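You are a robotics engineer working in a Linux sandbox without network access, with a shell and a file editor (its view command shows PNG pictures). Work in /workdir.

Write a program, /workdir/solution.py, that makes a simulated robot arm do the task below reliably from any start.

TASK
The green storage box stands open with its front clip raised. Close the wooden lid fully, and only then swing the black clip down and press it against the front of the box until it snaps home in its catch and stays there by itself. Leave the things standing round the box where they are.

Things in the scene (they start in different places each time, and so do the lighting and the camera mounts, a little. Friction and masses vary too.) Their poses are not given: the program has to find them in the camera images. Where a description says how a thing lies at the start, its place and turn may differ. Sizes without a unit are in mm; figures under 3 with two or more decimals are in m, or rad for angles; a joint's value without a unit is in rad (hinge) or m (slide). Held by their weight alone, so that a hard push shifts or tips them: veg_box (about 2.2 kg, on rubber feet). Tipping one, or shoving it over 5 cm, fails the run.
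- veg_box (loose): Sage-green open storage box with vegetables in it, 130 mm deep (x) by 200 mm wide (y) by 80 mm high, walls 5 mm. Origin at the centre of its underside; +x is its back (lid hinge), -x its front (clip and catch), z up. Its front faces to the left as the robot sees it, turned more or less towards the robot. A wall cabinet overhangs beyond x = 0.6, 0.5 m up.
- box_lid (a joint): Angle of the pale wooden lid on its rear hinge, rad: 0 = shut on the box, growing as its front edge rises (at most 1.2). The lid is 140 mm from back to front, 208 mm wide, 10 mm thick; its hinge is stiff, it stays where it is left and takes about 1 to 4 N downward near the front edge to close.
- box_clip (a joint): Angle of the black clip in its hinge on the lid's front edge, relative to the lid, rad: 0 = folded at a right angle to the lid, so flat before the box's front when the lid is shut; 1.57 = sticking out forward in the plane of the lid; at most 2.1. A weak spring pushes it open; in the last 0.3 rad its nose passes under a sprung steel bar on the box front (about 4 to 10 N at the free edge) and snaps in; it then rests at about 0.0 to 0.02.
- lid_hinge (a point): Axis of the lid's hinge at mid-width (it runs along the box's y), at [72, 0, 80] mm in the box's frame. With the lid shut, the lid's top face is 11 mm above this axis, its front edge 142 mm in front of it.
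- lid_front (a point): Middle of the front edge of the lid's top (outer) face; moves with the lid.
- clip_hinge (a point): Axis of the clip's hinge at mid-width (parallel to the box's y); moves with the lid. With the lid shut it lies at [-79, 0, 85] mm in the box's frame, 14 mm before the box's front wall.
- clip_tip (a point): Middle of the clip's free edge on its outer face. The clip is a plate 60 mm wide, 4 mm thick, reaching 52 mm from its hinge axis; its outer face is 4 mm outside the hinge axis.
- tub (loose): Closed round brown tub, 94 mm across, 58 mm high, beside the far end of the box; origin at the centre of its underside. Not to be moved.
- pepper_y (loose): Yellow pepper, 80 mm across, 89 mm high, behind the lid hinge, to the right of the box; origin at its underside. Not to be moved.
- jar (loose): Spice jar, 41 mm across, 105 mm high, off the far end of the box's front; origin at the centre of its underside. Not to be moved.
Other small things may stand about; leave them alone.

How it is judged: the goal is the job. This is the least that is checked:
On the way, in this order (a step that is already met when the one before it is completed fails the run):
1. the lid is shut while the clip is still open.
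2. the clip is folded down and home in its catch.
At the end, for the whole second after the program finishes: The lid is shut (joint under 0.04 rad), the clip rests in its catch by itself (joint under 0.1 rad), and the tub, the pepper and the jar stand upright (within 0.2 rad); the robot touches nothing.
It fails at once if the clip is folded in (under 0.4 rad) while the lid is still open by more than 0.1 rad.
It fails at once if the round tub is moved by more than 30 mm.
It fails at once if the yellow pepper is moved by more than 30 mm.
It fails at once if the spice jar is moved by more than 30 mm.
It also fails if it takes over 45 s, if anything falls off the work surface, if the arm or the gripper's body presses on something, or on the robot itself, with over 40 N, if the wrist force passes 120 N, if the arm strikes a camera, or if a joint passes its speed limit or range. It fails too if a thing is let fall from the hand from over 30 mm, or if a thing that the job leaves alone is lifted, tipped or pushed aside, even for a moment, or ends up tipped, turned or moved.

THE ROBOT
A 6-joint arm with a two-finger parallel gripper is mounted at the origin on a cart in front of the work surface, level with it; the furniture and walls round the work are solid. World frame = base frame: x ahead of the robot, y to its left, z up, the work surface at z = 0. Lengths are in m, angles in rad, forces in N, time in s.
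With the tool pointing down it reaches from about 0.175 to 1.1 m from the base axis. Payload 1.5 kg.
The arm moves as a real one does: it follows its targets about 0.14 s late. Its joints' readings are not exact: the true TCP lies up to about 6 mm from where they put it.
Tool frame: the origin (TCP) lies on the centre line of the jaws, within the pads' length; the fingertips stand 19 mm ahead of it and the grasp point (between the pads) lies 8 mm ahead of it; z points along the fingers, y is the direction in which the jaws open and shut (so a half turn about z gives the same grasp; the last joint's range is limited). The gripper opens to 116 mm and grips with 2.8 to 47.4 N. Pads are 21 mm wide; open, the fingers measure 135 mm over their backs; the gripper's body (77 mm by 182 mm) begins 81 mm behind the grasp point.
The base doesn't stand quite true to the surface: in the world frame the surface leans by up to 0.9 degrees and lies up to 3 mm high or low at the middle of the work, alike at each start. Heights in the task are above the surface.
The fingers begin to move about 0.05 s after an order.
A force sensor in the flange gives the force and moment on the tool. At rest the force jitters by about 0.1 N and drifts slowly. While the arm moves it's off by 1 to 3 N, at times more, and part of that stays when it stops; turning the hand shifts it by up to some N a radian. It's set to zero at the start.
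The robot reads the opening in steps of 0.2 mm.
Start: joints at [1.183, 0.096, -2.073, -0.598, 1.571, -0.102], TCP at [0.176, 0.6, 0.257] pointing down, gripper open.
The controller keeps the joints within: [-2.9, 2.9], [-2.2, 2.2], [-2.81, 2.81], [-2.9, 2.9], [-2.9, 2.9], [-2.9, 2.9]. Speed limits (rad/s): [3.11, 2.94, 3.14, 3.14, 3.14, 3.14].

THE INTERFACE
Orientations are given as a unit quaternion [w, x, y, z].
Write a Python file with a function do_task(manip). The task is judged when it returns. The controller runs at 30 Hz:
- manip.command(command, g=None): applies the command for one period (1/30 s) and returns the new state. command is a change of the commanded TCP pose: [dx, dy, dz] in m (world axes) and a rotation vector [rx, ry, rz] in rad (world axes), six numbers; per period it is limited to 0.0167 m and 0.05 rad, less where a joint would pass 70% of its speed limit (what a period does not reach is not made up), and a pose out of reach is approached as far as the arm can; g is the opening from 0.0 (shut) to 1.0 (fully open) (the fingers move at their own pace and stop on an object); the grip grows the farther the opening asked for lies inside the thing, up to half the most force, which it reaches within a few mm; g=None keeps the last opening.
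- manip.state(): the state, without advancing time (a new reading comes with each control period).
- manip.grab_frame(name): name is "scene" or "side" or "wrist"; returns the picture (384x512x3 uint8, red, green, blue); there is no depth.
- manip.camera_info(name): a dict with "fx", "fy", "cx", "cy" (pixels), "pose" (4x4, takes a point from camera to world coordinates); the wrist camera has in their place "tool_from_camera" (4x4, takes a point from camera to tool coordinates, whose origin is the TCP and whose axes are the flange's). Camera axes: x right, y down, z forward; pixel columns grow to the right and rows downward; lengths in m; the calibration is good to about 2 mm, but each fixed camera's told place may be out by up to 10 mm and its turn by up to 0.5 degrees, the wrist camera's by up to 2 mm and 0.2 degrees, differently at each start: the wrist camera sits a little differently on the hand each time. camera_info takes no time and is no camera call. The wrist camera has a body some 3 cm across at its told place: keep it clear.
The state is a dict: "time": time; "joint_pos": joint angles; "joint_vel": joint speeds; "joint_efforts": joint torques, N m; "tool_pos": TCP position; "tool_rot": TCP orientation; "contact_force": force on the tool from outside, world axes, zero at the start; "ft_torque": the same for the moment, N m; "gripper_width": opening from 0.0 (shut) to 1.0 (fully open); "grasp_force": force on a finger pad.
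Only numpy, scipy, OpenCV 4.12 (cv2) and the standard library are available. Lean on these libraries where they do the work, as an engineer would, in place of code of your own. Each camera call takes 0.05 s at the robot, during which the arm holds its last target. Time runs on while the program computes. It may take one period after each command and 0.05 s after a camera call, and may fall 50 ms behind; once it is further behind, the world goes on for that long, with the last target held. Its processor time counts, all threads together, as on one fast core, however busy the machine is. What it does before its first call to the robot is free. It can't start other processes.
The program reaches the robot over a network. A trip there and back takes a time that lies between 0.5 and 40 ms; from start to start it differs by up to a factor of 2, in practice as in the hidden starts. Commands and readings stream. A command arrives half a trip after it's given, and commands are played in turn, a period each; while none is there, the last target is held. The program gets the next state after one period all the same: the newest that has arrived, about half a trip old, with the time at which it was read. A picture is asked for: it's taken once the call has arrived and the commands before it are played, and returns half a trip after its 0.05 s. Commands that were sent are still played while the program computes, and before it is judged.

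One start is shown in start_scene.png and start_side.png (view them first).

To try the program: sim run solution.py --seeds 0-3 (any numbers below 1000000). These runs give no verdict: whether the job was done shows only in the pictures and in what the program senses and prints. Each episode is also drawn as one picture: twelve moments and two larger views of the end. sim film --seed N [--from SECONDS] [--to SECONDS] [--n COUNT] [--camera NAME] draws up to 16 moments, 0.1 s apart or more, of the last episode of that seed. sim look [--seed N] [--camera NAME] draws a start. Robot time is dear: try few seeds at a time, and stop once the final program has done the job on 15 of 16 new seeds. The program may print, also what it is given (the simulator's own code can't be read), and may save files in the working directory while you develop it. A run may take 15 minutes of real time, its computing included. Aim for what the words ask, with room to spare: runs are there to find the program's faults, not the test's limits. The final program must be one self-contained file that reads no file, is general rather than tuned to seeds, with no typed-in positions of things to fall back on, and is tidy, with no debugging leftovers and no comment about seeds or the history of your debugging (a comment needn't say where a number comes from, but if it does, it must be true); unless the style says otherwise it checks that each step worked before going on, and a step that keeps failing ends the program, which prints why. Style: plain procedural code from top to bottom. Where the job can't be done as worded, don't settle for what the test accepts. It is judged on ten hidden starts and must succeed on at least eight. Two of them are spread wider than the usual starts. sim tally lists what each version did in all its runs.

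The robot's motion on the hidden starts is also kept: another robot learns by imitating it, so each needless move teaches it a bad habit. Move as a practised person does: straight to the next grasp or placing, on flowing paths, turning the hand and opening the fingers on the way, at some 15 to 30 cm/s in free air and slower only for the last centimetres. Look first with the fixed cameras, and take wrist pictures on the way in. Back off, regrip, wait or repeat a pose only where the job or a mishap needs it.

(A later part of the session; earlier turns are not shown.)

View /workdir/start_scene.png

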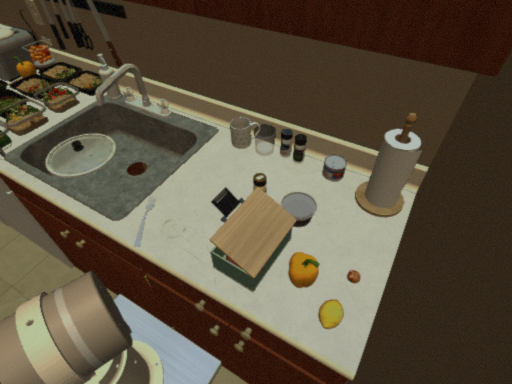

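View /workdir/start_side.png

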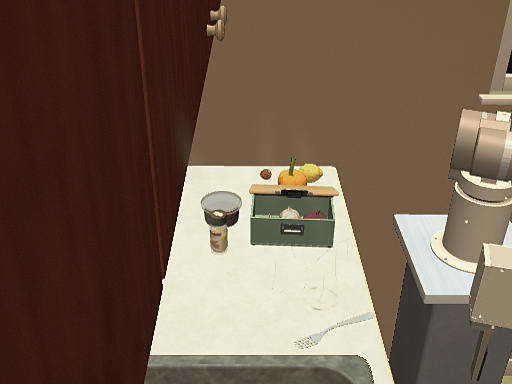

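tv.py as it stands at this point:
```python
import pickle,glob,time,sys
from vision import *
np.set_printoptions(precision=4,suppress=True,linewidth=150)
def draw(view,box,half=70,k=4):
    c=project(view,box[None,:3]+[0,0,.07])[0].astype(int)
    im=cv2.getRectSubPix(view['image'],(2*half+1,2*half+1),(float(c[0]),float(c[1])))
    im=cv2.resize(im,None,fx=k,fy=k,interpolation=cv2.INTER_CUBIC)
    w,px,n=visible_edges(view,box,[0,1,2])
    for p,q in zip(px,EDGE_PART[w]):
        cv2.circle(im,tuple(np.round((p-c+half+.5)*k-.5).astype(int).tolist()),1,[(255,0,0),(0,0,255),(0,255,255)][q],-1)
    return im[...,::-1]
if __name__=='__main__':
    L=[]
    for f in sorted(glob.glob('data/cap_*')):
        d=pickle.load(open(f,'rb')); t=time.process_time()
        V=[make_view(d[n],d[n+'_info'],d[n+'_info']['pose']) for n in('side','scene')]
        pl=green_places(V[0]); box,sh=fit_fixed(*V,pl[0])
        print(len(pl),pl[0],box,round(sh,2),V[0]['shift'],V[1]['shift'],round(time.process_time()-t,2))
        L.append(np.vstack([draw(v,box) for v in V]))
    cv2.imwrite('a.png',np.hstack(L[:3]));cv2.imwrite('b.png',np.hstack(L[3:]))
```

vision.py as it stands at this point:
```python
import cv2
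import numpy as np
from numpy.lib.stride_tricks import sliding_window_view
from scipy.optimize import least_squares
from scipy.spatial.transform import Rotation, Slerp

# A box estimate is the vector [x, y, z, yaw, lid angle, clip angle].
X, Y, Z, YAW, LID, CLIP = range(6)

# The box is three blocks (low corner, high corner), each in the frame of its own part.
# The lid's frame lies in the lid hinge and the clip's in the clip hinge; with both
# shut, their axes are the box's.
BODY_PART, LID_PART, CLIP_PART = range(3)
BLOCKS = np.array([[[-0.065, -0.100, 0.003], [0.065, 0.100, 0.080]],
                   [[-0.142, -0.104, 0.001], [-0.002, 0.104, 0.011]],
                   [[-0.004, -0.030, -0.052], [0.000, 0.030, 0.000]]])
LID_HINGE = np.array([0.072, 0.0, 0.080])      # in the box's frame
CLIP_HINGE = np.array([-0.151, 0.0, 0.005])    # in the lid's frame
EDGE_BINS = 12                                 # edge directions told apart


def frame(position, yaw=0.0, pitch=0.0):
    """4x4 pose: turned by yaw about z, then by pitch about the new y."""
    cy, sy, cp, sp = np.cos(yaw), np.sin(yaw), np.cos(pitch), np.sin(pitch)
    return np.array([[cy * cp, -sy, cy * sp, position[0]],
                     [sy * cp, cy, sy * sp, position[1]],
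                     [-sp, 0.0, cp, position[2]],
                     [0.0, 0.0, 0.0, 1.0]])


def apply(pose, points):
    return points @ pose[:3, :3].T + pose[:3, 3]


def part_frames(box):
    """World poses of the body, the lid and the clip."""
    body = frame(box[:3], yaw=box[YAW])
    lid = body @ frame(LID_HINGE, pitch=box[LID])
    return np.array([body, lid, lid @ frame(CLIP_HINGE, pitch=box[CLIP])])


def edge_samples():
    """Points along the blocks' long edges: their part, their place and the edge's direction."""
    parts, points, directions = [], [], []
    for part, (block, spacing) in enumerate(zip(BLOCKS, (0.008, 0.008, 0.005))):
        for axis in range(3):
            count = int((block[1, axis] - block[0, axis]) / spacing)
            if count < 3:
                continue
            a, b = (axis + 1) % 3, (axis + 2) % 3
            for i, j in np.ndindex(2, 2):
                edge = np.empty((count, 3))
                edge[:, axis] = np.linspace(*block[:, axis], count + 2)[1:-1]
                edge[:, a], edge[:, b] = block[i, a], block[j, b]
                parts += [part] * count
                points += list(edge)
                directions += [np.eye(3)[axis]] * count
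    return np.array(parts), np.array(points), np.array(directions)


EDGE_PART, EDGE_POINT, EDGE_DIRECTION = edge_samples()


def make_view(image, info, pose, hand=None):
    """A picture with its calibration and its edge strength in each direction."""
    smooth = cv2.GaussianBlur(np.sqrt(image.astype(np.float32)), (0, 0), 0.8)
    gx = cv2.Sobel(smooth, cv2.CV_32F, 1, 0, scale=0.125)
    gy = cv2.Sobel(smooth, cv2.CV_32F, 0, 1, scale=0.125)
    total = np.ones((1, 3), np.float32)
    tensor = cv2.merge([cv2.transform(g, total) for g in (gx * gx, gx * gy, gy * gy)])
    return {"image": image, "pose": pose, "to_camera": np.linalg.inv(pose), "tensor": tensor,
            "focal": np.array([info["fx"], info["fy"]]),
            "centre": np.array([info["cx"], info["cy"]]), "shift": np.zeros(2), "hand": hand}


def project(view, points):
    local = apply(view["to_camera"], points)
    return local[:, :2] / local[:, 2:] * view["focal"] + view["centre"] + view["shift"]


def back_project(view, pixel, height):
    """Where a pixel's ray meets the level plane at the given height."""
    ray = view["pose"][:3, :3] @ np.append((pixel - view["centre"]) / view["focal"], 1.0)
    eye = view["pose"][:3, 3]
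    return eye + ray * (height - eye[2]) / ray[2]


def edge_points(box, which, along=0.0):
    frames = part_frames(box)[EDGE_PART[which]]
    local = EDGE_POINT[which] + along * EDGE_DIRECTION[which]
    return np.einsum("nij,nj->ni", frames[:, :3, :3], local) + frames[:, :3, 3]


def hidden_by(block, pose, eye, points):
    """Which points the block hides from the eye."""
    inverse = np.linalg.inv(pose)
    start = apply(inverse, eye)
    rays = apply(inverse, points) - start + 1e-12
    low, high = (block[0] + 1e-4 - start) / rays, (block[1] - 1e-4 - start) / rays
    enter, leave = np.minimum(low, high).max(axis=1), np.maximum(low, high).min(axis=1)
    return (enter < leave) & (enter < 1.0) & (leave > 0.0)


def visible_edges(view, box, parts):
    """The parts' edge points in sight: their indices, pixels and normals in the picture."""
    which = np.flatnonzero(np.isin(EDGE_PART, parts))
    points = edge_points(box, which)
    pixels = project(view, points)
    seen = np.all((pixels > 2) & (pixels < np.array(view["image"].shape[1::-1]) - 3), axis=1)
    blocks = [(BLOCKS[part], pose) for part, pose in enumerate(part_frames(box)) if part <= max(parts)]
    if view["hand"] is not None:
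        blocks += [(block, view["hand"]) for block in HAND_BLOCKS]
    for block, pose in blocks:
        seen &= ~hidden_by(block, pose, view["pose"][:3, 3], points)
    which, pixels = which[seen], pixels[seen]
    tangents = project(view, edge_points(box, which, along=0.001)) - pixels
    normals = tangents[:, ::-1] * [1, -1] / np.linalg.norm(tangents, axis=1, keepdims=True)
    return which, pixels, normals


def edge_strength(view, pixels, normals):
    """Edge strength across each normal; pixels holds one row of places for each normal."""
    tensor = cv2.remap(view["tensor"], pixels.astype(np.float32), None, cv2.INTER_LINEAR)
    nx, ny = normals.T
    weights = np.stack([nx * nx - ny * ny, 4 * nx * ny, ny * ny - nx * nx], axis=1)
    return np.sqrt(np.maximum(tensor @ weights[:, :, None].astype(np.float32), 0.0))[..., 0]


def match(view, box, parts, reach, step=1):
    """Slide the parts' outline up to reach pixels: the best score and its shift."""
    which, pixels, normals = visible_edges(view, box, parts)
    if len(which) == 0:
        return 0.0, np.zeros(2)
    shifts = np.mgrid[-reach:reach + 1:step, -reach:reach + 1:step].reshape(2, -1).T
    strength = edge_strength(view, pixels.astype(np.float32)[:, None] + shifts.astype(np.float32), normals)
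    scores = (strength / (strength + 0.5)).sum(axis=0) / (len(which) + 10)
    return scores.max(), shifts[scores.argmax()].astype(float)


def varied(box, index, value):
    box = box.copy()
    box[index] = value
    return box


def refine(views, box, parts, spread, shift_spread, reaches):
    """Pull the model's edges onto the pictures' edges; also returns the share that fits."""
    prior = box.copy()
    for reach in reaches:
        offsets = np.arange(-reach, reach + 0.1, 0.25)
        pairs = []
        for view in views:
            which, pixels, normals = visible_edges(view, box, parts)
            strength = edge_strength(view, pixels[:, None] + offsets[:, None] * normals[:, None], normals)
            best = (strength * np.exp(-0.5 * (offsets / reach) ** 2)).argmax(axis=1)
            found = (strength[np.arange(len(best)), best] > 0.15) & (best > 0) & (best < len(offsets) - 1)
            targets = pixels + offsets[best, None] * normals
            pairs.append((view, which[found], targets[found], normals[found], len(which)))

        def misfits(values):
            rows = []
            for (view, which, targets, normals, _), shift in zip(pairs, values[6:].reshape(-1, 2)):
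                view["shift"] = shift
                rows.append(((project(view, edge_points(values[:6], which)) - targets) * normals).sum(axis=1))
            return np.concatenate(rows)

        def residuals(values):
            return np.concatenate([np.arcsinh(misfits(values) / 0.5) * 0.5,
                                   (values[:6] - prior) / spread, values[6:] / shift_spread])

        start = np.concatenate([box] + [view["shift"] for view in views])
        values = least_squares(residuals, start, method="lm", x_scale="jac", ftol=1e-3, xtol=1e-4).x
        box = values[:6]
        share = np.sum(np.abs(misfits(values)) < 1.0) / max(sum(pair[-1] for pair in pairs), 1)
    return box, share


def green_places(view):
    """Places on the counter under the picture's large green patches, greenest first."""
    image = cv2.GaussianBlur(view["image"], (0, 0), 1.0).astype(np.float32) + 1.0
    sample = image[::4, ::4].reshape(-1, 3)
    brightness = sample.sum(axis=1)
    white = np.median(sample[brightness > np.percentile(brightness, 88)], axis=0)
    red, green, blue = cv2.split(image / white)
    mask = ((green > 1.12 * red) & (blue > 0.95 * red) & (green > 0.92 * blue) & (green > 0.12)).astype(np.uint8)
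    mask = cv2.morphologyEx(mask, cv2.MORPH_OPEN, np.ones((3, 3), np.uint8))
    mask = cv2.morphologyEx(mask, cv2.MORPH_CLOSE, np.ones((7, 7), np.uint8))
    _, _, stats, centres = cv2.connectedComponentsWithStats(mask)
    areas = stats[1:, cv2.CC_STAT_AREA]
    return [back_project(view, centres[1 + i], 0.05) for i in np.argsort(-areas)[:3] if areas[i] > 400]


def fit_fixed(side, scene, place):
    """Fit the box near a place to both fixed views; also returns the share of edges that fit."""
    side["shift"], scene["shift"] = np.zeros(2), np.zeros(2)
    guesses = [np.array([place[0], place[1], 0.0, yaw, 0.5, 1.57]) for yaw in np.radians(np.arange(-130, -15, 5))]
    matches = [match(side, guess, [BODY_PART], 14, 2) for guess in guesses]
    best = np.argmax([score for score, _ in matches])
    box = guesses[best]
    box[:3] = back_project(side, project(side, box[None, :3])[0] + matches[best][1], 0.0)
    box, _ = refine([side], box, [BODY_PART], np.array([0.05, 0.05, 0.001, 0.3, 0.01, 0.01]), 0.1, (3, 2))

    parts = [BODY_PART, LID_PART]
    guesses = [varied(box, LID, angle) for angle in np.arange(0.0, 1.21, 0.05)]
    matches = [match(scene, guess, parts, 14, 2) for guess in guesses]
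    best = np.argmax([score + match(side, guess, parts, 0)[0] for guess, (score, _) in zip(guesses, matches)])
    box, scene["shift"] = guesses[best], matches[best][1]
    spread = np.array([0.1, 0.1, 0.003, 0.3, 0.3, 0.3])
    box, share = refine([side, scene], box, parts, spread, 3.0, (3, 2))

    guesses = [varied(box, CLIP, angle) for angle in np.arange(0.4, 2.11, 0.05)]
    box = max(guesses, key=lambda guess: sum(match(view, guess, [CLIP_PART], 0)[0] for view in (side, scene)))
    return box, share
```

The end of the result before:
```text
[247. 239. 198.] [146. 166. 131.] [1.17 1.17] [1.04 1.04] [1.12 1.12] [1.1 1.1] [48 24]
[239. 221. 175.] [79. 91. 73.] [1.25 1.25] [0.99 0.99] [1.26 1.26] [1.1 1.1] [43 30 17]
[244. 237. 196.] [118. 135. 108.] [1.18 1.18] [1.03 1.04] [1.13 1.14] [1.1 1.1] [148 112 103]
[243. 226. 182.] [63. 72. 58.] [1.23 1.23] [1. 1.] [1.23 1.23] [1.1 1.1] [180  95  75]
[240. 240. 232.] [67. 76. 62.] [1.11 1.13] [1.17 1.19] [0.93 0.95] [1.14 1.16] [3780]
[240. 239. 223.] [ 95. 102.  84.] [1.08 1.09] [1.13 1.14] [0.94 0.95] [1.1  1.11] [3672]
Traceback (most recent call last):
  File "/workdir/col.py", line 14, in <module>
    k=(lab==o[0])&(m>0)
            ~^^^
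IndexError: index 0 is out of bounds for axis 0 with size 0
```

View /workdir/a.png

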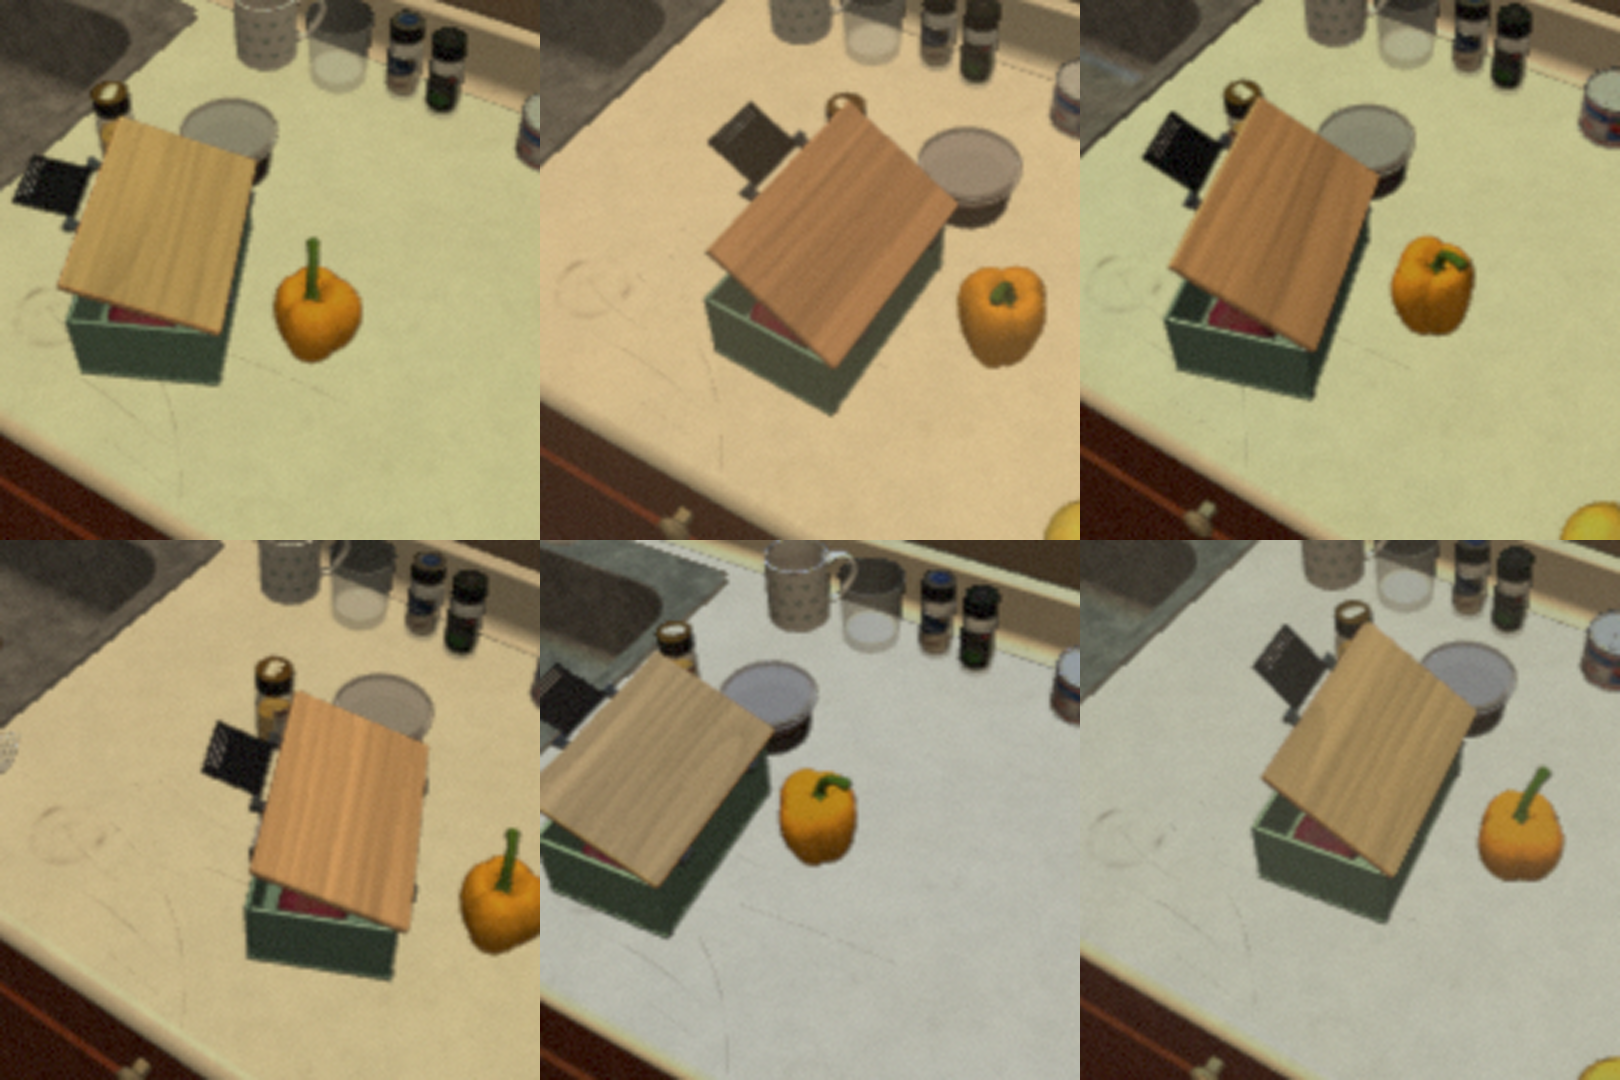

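```bash
cd /workdir; rm a.png; cat > col.py <<'E'
import cv2,glob,pickle,numpy as np
np.set_printoptions(precision=2,suppress=True,linewidth=150)
ims=[pickle.load(open(f,'rb'))['side'] for f in sorted(glob.glob('data/cap_*'))]+[cv2.imread(f)[...,::-1].copy() for f in sorted(glob.glob('looks/side*'))]
L=[]
for im in ims:
    image=cv2.GaussianBlur(im,(0,0),1.0).astype(np.float32)+1
    r,g,bl=cv2.split(image)
    white=np.percentile(g[::4,::4],92)
    m=(g>r*1.0)&(g>bl*1.1)&(g<.75*white)
    m=cv2.morphologyEx(m.astype(np.uint8),cv2.MORPH_OPEN,np.ones((3,3),np.uint8))
    n,lab,st,c=cv2.connectedComponentsWithStats(cv2.morphologyEx(m,cv2.MORPH_CLOSE,np.ones((7,7),np.uint8)))
    o=np.argsort(-st[1:,4])[:3]+1
    k=(lab==o[0])&(m>0)
    print(white,np.median(image[k],axis=0),np.percentile((g/r)[k],[10,50]),np.percentile((g/bl)[k],[10,50]),st[o,4])
    v=im.copy(); v[m>0]=(255,0,255); L.append(cv2.resize(v,None,fx=.5,fy=.5))
cv2.imwrite('a.png',np.vstack([np.hstack(L[i:i+6]) for i in range(0,30,6)])[...,::-1])
E
python3 col.py
```

View /workdir/a.png

```text
238.0 [84. 94. 76.] [1.07 1.13] [1.23 1.24] [3487   28]
220.0 [79. 91. 74.] [1.09 1.14] [1.22 1.23] [4201   15]
236.0 [118. 135. 108.] [1.1  1.14] [1.23 1.25] [4834   75]
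226.0 [63. 71. 58.] [1.08 1.13] [1.21 1.22] [3304    9]
239.0 [67. 76. 62.] [1.09 1.13] [1.21 1.23] [3727   80]
239.0 [ 95. 103.  84.] [1.06 1.08] [1.21 1.23] [4339 2406   40]
224.0 [102. 105.  82.] [1.01 1.03] [1.26 1.27] [1276    9]
192.0 [120. 130. 104.] [1.06 1.08] [1.25 1.26] [3778   15]
239.0 [70. 80. 66.] [1.09 1.14] [1.18 1.21] [4053 1663   51]
240.0 [80. 92. 75.] [1.09 1.15] [1.21 1.22] [4039   29]
230.0 [74. 83. 67.] [1.06 1.12] [1.23 1.24] [2915   14]
239.0 [82. 93. 74.] [1.08 1.13] [1.21 1.24] [3672  111   54]
240.0 [66. 74. 60.] [1.07 1.12] [1.21 1.23] [4076 2050   16]
219.0 [76. 85. 68.] [1.07 1.12] [1.24 1.25] [3938   12]
238.0 [79. 89. 72.] [1.08 1.13] [1.21 1.24] [4609]
219.0 [72. 83. 66.] [1.08 1.14] [1.23 1.25] [3864   51]
234.0 [77. 86. 71.] [1.08 1.12] [1.2  1.22] [4442   38]
240.0 [82. 92. 74.] [1.07 1.12] [1.21 1.24] [3258 1974   12]
220.0 [87. 94. 77.] [1.04 1.08] [1.19 1.22] [3785 2595  281]
189.0 [100. 115.  90.] [1.1  1.14] [1.26 1.27] [4490   73]
239.0 [76. 88. 72.] [1.12 1.16] [1.2  1.23] [2866   49   39]
225.0 [100. 110.  88.] [1.07 1.1 ] [1.24 1.25] [3773 2398   20]
237.0 [ 92. 107.  88.] [1.11 1.16] [1.19 1.22] [4251 2689 2099]
240.0 [66. 74. 60.] [1.07 1.12] [1.21 1.23] [4374   53]
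239.0 [71. 83. 71.] [1.1  1.17] [1.15 1.17] [3229   16]
236.0 [106. 112.  89.] [1.04 1.06] [1.25 1.26] [4212]
226.0 [76. 87. 73.] [1.1  1.14] [1.19 1.19] [4107   12]
229.0 [65. 73. 59.] [1.08 1.12] [1.22 1.24] [3734 1810   85]
238.0 [86. 95. 81.] [1.07 1.1 ] [1.15 1.17] [3643   30    9]
238.0 [91. 98. 84.] [1.05 1.08] [1.15 1.16] [4143   36    9]
```

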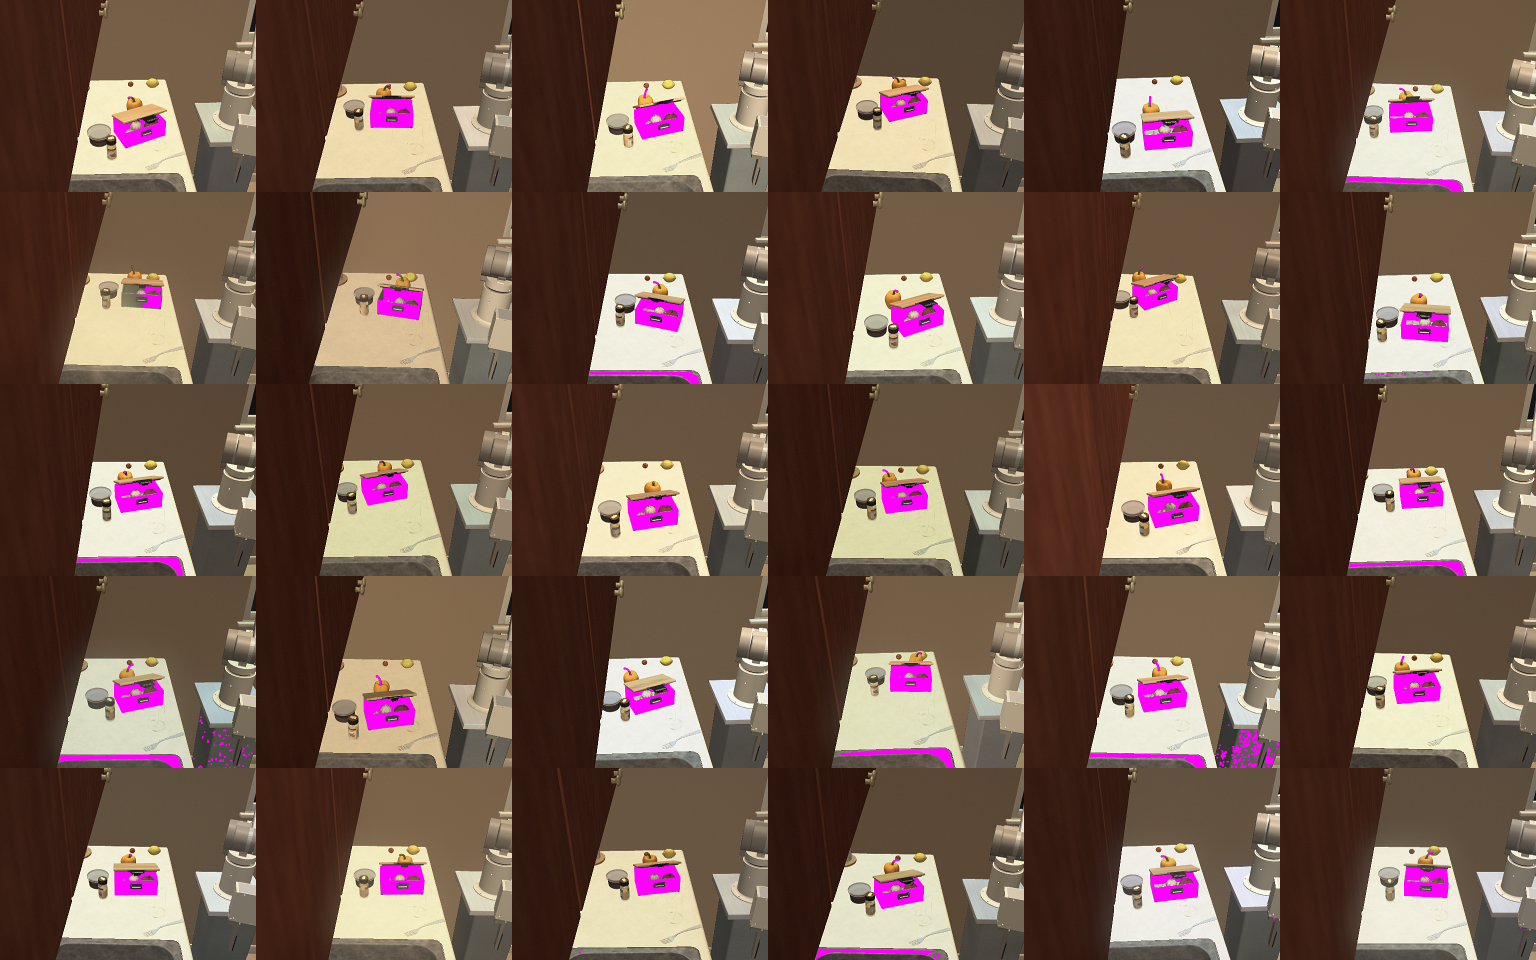

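```bash
cd /workdir; rm a.png b.png; python3 - <<'E'
s=open('vision.py').read()
a=s.index('def green_places'); b=s.index('def fit_fixed')
s=s[:a]+'''def green_places(view):
    """Places on the counter under the picture's three greenest box-sized patches, best first."""
    red, green, blue = cv2.split(cv2.GaussianBlur(view["image"], (0, 0), 1.5).astype(np.float32) + 1.0)
    greenness = np.clip(np.minimum(green / red - 0.95, green / blue - 1.06), 0.0, 0.12)
    greenness[green > 0.8 * np.percentile(green[::4, ::4], 92)] = 0.0   # the bright counter
    patches = cv2.GaussianBlur(cv2.blur(greenness, (80, 50), borderType=cv2.BORDER_CONSTANT), (0, 0), 4.0)
    places = []
    for _ in range(3):
        peak = cv2.minMaxLoc(patches)[3]
        places.append(back_project(view, np.array(peak), 0.04))
        cv2.circle(patches, peak, 30, 0.0, -1)
    return places


'''+s[b:]
s=s.replace("[BODY_PART], 14, 2) for guess","[BODY_PART], 24, 2) for guess")
open('vision.py','w').write(s)
E
OMP_NUM_THREADS=1 python3 tv.py
cat > tv2.py <<'E'
from tv import *
ds=[pickle.load(open(f,'rb')) for f in sorted(glob.glob('data/cap_*'))]
info=ds[2]['side_info']; L=[]
for f in sorted(glob.glob('looks/side*')):
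    side=make_view(cv2.imread(f)[...,::-1].copy(),info,info['pose'])
    place=green_places(side)[0]
    guesses = [np.array([place[0], place[1], 0.0, yaw, 0.5, 1.57]) for yaw in np.radians(np.arange(-130, -15, 5))]
    matches = [match(side, guess, [BODY_PART], 24, 2) for guess in guesses]
    best = np.argmax([score for score, _ in matches])
    box = guesses[best]
    box[:3] = back_project(side, project(side, box[None, :3])[0] + matches[best][1], 0.0)
    box, sh = refine([side], box, [BODY_PART], np.array([0.05, 0.05, 0.001, 0.3, 0.01, 0.01]), 0.1, (3, 2))
    print(f,matches[best],box[:4],round(sh,2)); L.append(draw(side,box,65,2))
cv2.imwrite('c.png',np.vstack([np.hstack(L[i:i+6]) for i in range(0,24,6)]))
E
python3 tv2.py
```

View /workdir/a.png

View /workdir/c.png

```text
3 [0.4676 0.1453 0.04  ] [ 0.4677  0.0918 -0.0019 -1.1422  0.3423  1.45  ] 0.8 [ 4.0408 -0.7366] [-0.3227  1.1893] 0.11
3 [ 0.4731 -0.02    0.04  ] [ 0.4749 -0.0357 -0.0002 -1.6006  0.556   1.5   ] 0.82 [0.5707 3.8026] [2.0686 0.8496] 0.1
3 [0.4572 0.0554 0.04  ] [ 0.447   0.0383 -0.0029 -1.2775  0.5986  1.65  ] 0.81 [-3.53    3.3789] [-2.1353  2.0277] 0.1
3 [ 0.479  -0.0542  0.04  ] [ 0.4875 -0.0633  0.001  -1.1466  0.3774  1.75  ] 0.79 [ 1.6726 -3.6393] [1.1184 2.8452] 0.1
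3 [0.4615 0.182  0.04  ] [ 0.461   0.1503  0.0006 -1.4947  0.4021  1.8   ] 0.82 [0.5559 0.3817] [0.4736 2.422 ] 0.09
3 [ 0.5138 -0.0108  0.04  ] [ 0.5143 -0.0176  0.     -1.4447  0.5989  1.75  ] 0.78 [-1.5496  1.9045] [-1.4606  1.9489] 0.1
looks/side_10.png (np.float32(0.49530616), array([-6., -8.])) [ 0.4666 -0.0984 -0.0003 -1.7153] 0.73
looks/side_11.png (np.float32(0.66218704), array([ 0., -2.])) [ 0.4603 -0.0214 -0.0002 -1.7978] 0.8
looks/side_12.png (np.float32(0.59838676), array([ 4., -6.])) [ 0.4513  0.0565 -0.0007 -1.8799] 0.72
looks/side_13.png (np.float32(0.5799737), array([ -2., -10.])) [ 0.4467  0.0812 -0.0001 -1.1473] 0.77
looks/side_14.png (np.float32(0.514329), array([-2., -8.])) [ 0.5216 -0.1169  0.     -1.0554] 0.6
looks/side_15.png (np.float32(0.51393384), array([ 4., -8.])) [ 0.4644  0.1385 -0.0007 -1.7111] 0.7
looks/side_16.png (np.float32(0.7096418), array([ 0., -4.])) [ 0.4925 -0.0161 -0.0003 -1.3426] 0.87
looks/side_17.png (np.float32(0.7269715), array([-2., -2.])) [ 0.5402 -0.0787  0.0006 -1.2854] 0.83
looks/side_18.png (np.float32(0.699848), array([ 2., -4.])) [ 0.4875  0.1093 -0.0011 -1.3798] 0.83
looks/side_19.png (np.float32(0.60965306), array([-2., -6.])) [ 0.5035 -0.0076 -0.0004 -1.4075] 0.63
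looks/side_20.png (np.float32(0.6769408), array([ 2., -4.])) [ 0.4477  0.0875 -0.0003 -1.3371] 0.89
looks/side_21.png (np.float32(0.60934186), array([-2., -8.])) [ 0.4789 -0.0356 -0.0005 -1.5046] 0.73
looks/side_22.png (np.float32(0.5301456), array([ -2., -10.])) [ 0.4925  0.0361 -0.0006 -1.2829] 0.77
looks/side_23.png (np.float32(0.5054372), array([ 2., -8.])) [ 0.5238  0.1552 -0.0004 -1.4124] 0.61
looks/side_24.png (np.float32(0.5267073), array([  0., -16.])) [ 0.4955  0.0316  0.0001 -1.2379] 0.42
looks/side_25.png (np.float32(0.6871952), array([-2., -2.])) [ 0.4649 -0.0975  0.0002 -1.6165] 0.86
looks/side_26.png (np.float32(0.62772024), array([ 0., -4.])) [ 0.4957  0.0407 -0.0007 -1.3757] 0.73
looks/side_27.png (np.float32(0.7190131), array([-2., -2.])) [ 0.502  -0.0146  0.0005 -1.4249] 0.75
looks/side_28.png (np.float32(0.5939835), array([-2., -8.])) [ 0.5049 -0.0093 -0.0001 -1.5647] 0.82
looks/side_29.png (np.float32(0.69776285), array([-2.,  0.])) [ 0.4595 -0.0117  0.0004 -1.5524] 0.9
looks/side_30.png (np.float32(0.717831), array([-2., -2.])) [ 0.4616 -0.0189 -0.0004 -1.4285] 0.76
looks/side_31.png (np.float32(0.52875483), array([  0., -12.])) [ 0.5287  0.0629 -0.0004 -1.2904] 0.59
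looks/side_32.png (np.float32(0.6258222), array([-2., -6.])) [ 0.4414  0.0289  0.0001 -1.4279] 0.89
looks/side_33.png (np.float32(0.7001626), array([ 0., -2.])) [ 0.4535  0.0063 -0.0005 -1.6705] 0.83
```

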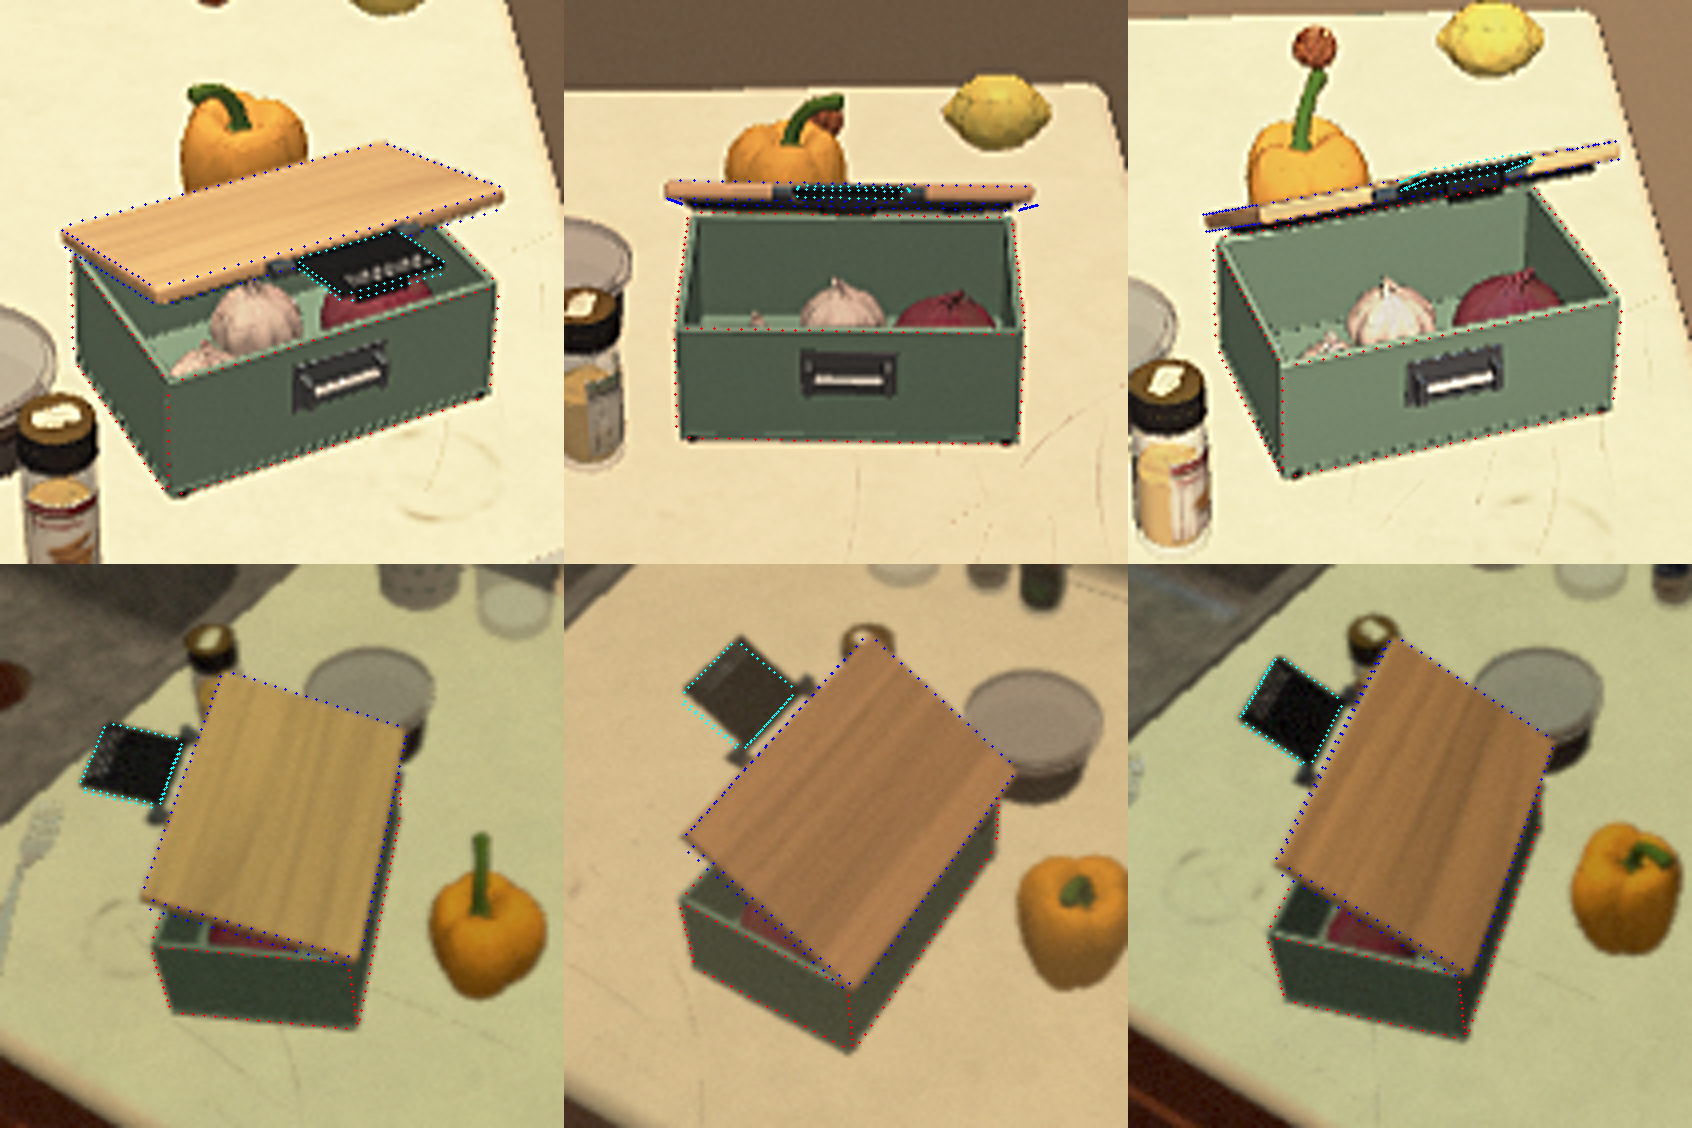

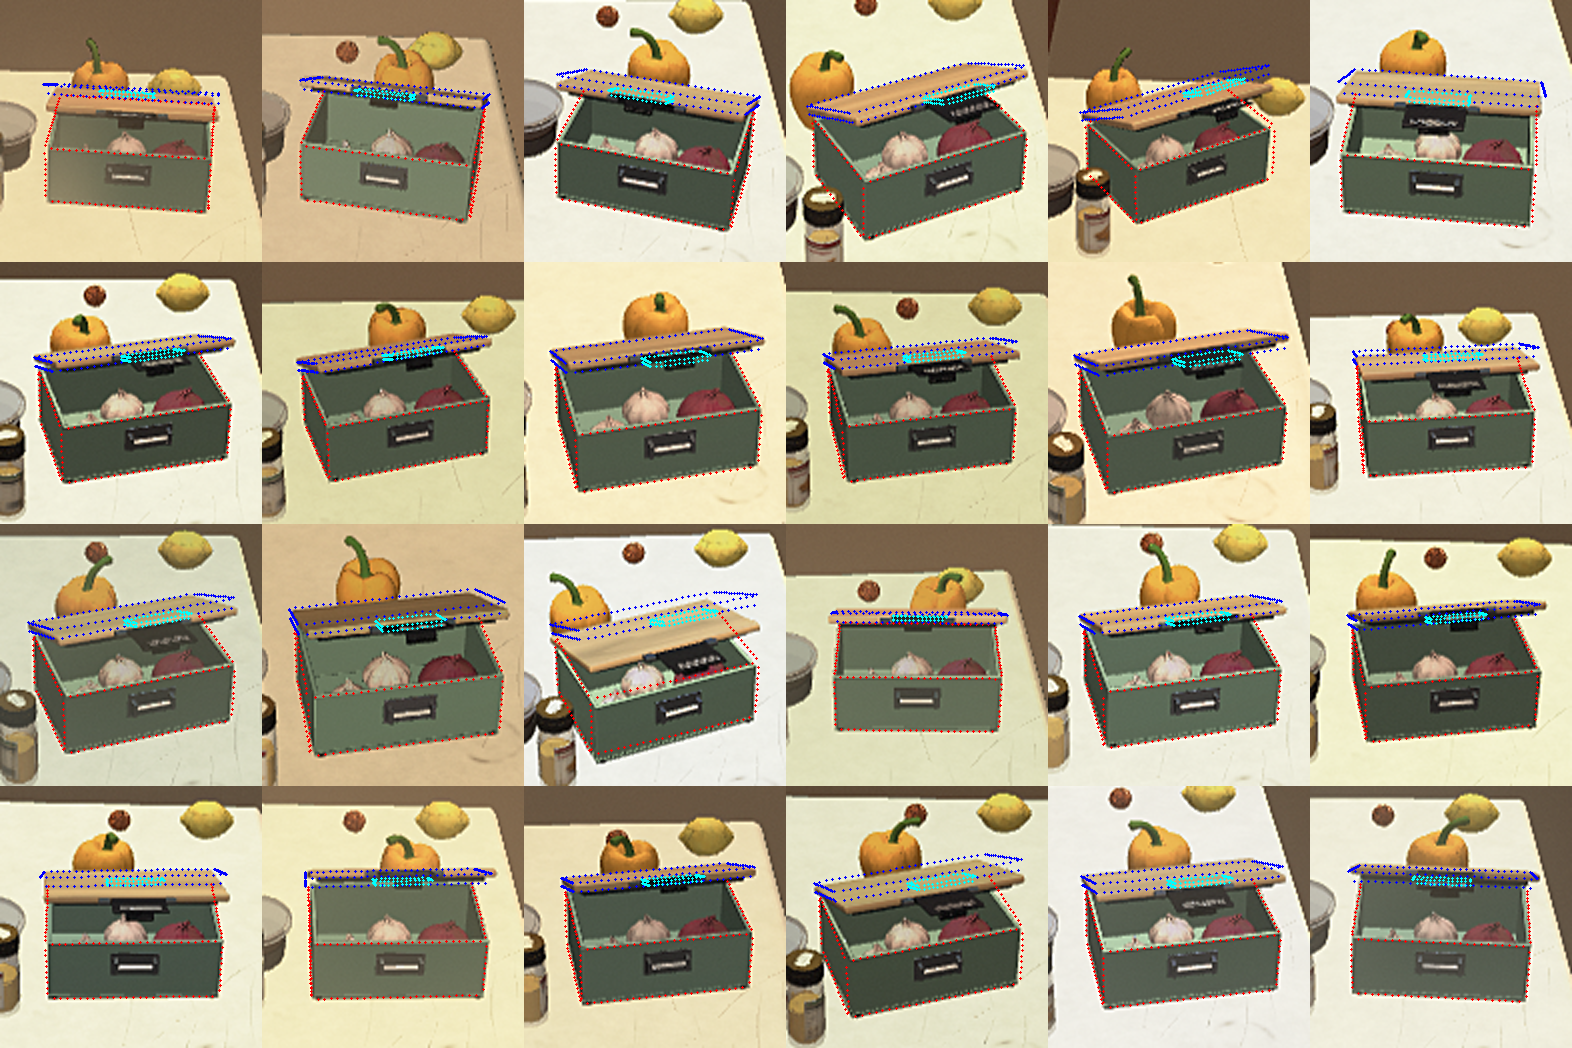

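```bash
cd /workdir; python3 - <<'E'
s=open('vision.py').read()
s=s.replace("blocks = [(BLOCKS[part], pose) for part, pose in enumerate(part_frames(box)) if part <= max(parts)]","blocks = list(zip(BLOCKS, part_frames(box)))")
s=s.replace("0.0, yaw, 0.5, 1.57]) for","0.0, yaw, 0.25, 1.57]) for")
open('vision.py','w').write(s)
E
sed -i 's/yaw, 0.5, 1.57/yaw, 0.25, 1.57/' tv2.py; python3 tv.py; python3 tv2.py | awk '{print $NF}' | tr '\n' ' '
cat > proto_tail.py <<'E'

import pickle,time
PERIOD=1/30; TIP=0.019; HALF=0.0105
LOG=[];PICS=[]
def hand_pose(box, x, z, tilt):
    body=frame(box[:3],yaw=box[YAW])
    return body@frame([x,0,z],pitch=np.pi-tilt)
def tool_pose(state):
    T=np.eye(4); T[:3,:3]=Rotation.from_quat(state['tool_rot'],scalar_first=True).as_matrix(); T[:3,3]=state['tool_pos']; return T
def tip_pose(state): return tool_pose(state)@frame([0,0,TIP])
def on_lid(box,a,r=0.108):
    tilt=-max(a-0.7,0)
    p=LID_HINGE+apply(frame([0,0,0],pitch=a),np.array([-r,0,0.011+HALF*abs(np.sin(a+tilt))]))
    return hand_pose(box,p[0],p[2],tilt)
def on_clip(box,a):
    tilt=np.interp(a,[0.2,1.9],[0.45,0.1]); r=np.interp(a,[0.2,1.3],[0.047,0.036])
    p=LID_HINGE+CLIP_HINGE+apply(frame([0,0,0],pitch=a),np.array([-0.004-HALF*abs(np.cos(a+tilt)),0,-r]))
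    return hand_pose(box,p[0],p[2],tilt)
def curve(a,b,pa,pb,n=60):
    t=np.linspace(0,1,n)[:,None]
    P=(1-t)**3*a[:3,3]+3*(1-t)**2*t*(a[:3,3]+pa)+3*(1-t)*t*t*(b[:3,3]+pb)+t**3*b[:3,3]
    T=np.tile(np.eye(4),(n,1,1)); T[:,:3,3]=P
    t=t[:,0]; T[:,:3,:3]=Slerp([0,1],Rotation.from_matrix([a[:3,:3],b[:3,:3]]))(t*t*(3-2*t)).as_matrix()
    return T
def timed(T,v):
    P=T[:,:3,3]; d=np.diff(P,axis=0); ds=np.linalg.norm(d,axis=1); v=v.copy()
    u=d/ds[:,None]; k=np.linalg.norm(np.diff(u,axis=0),axis=1)/(0.5*(ds[1:]+ds[:-1]))
    v[1:-1]=np.minimum(v[1:-1],np.sqrt(0.8/(k+1e-6))); v[0]=v[-1]=0
    for i in range(1,len(v)): v[i]=min(v[i],np.sqrt(v[i-1]**2+1.2*ds[i-1]))
    for i in range(len(v)-2,-1,-1): v[i]=min(v[i],np.sqrt(v[i+1]**2+1.2*ds[i]))
    t=np.r_[0,np.cumsum(2*ds/(v[1:]+v[:-1]))]
    tt=np.minimum(np.arange(PERIOD,t[-1]+PERIOD,PERIOD),t[-1])
    O=np.tile(np.eye(4),(len(tt),1,1)); O[:,:3,3]=np.stack([np.interp(tt,t,P[:,i]) for i in range(3)],1)
    O[:,:3,:3]=Slerp(t,Rotation.from_matrix(T[:,:3,:3]))(tt).as_matrix()
    return O
def do_task(manip):
    np.set_printoptions(precision=4,suppress=True,linewidth=150)
    infos={n:manip.camera_info(n) for n in('side','scene','wrist')}
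    def pic(tag,names=('wrist',)):
        for n in names:
            s0=manip.state(); im=manip.grab_frame(n); PICS.append(dict(tag=tag,name=n,image=im,s0=s0,s1=manip.state()))
        return im
    V=[make_view(pic('start',[n]),infos[n],infos[n]['pose']) for n in('side','scene')]
    box,sh=fit_fixed(*V,green_places(V[0])[0]); print(box,sh)
    tgt=[tip_pose(manip.state())]
    def step(T,tag):
        a=tgt[0]@frame([0,0,-TIP]); b=T@frame([0,0,-TIP])
        s=manip.command(np.r_[b[:3,3]-a[:3,3],Rotation.from_matrix(b[:3,:3]@a[:3,:3].T).as_rotvec()],0.0); tgt[0]=T
        LOG.append((tag,T,s)); return s
    A=np.arange(box[LID]+0.2,-0.12,-0.01); arc=np.array([on_lid(box,a) for a in A])
    dirn=arc[0,:3,3]-arc[1,:3,3]; dirn/=np.linalg.norm(dirn)
    C=curve(tgt[0],arc[0],(arc[0,:3,3]-tgt[0][:3,3])*[.4,.4,0]+[0,0,.03],dirn*0.07)
    v=np.r_[np.full(len(C)-1,0.3),np.interp(A,[0.09,0.25,box[LID]+.1],[0.02,0.1,0.12])]
    for T in timed(np.concatenate([C[:-1],arc]),v):
        s=step(T,'lid')
        if s['contact_force'][2]>9: break
    for i in range(8): s=step(tgt[0],'hold')
    pic('lid',['wrist','side'])
    loc=apply(np.linalg.inv(frame(box[:3],yaw=box[YAW])),tip_pose(s)[:3,3]); print('lid stop',loc,s['contact_force'])
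    box0=box.copy(); box[Z]+=loc[2]-0.091; box[LID]=0
    A=np.arange(box[CLIP]+0.3,-0.25,-0.02); arc=np.array([on_clip(box,a) for a in A])
    dirn=arc[0,:3,3]-arc[1,:3,3]; dirn/=np.linalg.norm(dirn)
    C=curve(tgt[0],arc[0],np.array([0,0,.03]),dirn*0.025)
    v=np.r_[np.full(len(C)-1,0.2),np.interp(A,[0.45,0.8],[0.015,0.08])]
    ax=np.array([np.cos(box[YAW]),np.sin(box[YAW]),0])
    for T in timed(np.concatenate([C[:-1],arc]),v):
        s=step(T,'clip')
        if -s['contact_force']@ax>13: break
    for i in range(8): s=step(tgt[0],'hold')
    pic('clip',['wrist','side'])
    E=tgt[0].copy(); E[:3,3]+=-ax*0.04+[0,0,0.04]
    for T in timed(curve(tgt[0],E,-ax*0.02,np.array([0,0,-.01])),np.full(60,0.15)): step(T,'away')
    for i in range(8): s=step(tgt[0],'hold')
    pic('end',['wrist','side','scene'])
    pickle.dump(dict(infos=infos,log=LOG,pics=PICS,box0=box0,box=box),open('/workdir/data/p_%d.pkl'%int(time.time()*1000),'wb'))
E
cat vision.py proto_tail.py > proto.py; sim run proto.py --seeds 0-0
```

```text
3 [0.4676 0.1453 0.04  ] [ 0.4665  0.0924 -0.0016 -1.1372  0.3284  1.5   ] 0.83 [ 3.5801 -0.7545] [0.1405 1.0426] 0.11
3 [ 0.4731 -0.02    0.04  ] [ 0.4718 -0.0366  0.001  -1.595   0.555   1.5   ] 0.81 [-0.7816  4.414 ] [ 2.1443 -0.0386] 0.1
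3 [0.4572 0.0554 0.04  ] [ 0.4465  0.0388 -0.0027 -1.2771  0.5985  1.65  ] 0.8 [-3.7214  3.2892] [-1.9205  2.0486] 0.1
3 [ 0.479  -0.0542  0.04  ] [ 0.4876 -0.0636  0.001  -1.1466  0.3772  1.75  ] 0.79 [ 1.7131 -3.566 ] [0.9882 2.8246] 0.1
3 [0.4615 0.182  0.04  ] [ 0.4606  0.15    0.0005 -1.4933  0.401   1.8   ] 0.83 [0.4635 0.4503] [0.4711 2.2497] 0.1
3 [ 0.5138 -0.0108  0.04  ] [ 0.5146 -0.016   0.0001 -1.4471  0.5979  1.75  ] 0.8 [-1.4337  1.5384] [-1.1161  2.1756] 0.1
0.84 0.84 0.85 0.93 0.71 0.84 0.92 0.94 0.94 0.79 0.91 0.88 0.96 0.78 0.74 0.94 0.82 0.89 0.99 0.94 0.9 0.74 0.95 0.99 seed 0: ran (11.6 s, 0.12 s of it while the program computed)
  peaks (forces smoothed over 0.04 s; joint_speed as a share of its limit): {'wrist_N': 50.84, 'joint_speed': 0.28}
  printed:
    [ 0.4718 -0.0364  0.001  -1.5955  0.5544  1.5   ] 0.7898230088495575
    lid stop [-0.0363  0.0021  0.0928] [-26.5671   1.9072  44.4338]
seed 0 drawn, picture: /workdir/pics/film_7_0.png
1 run
```

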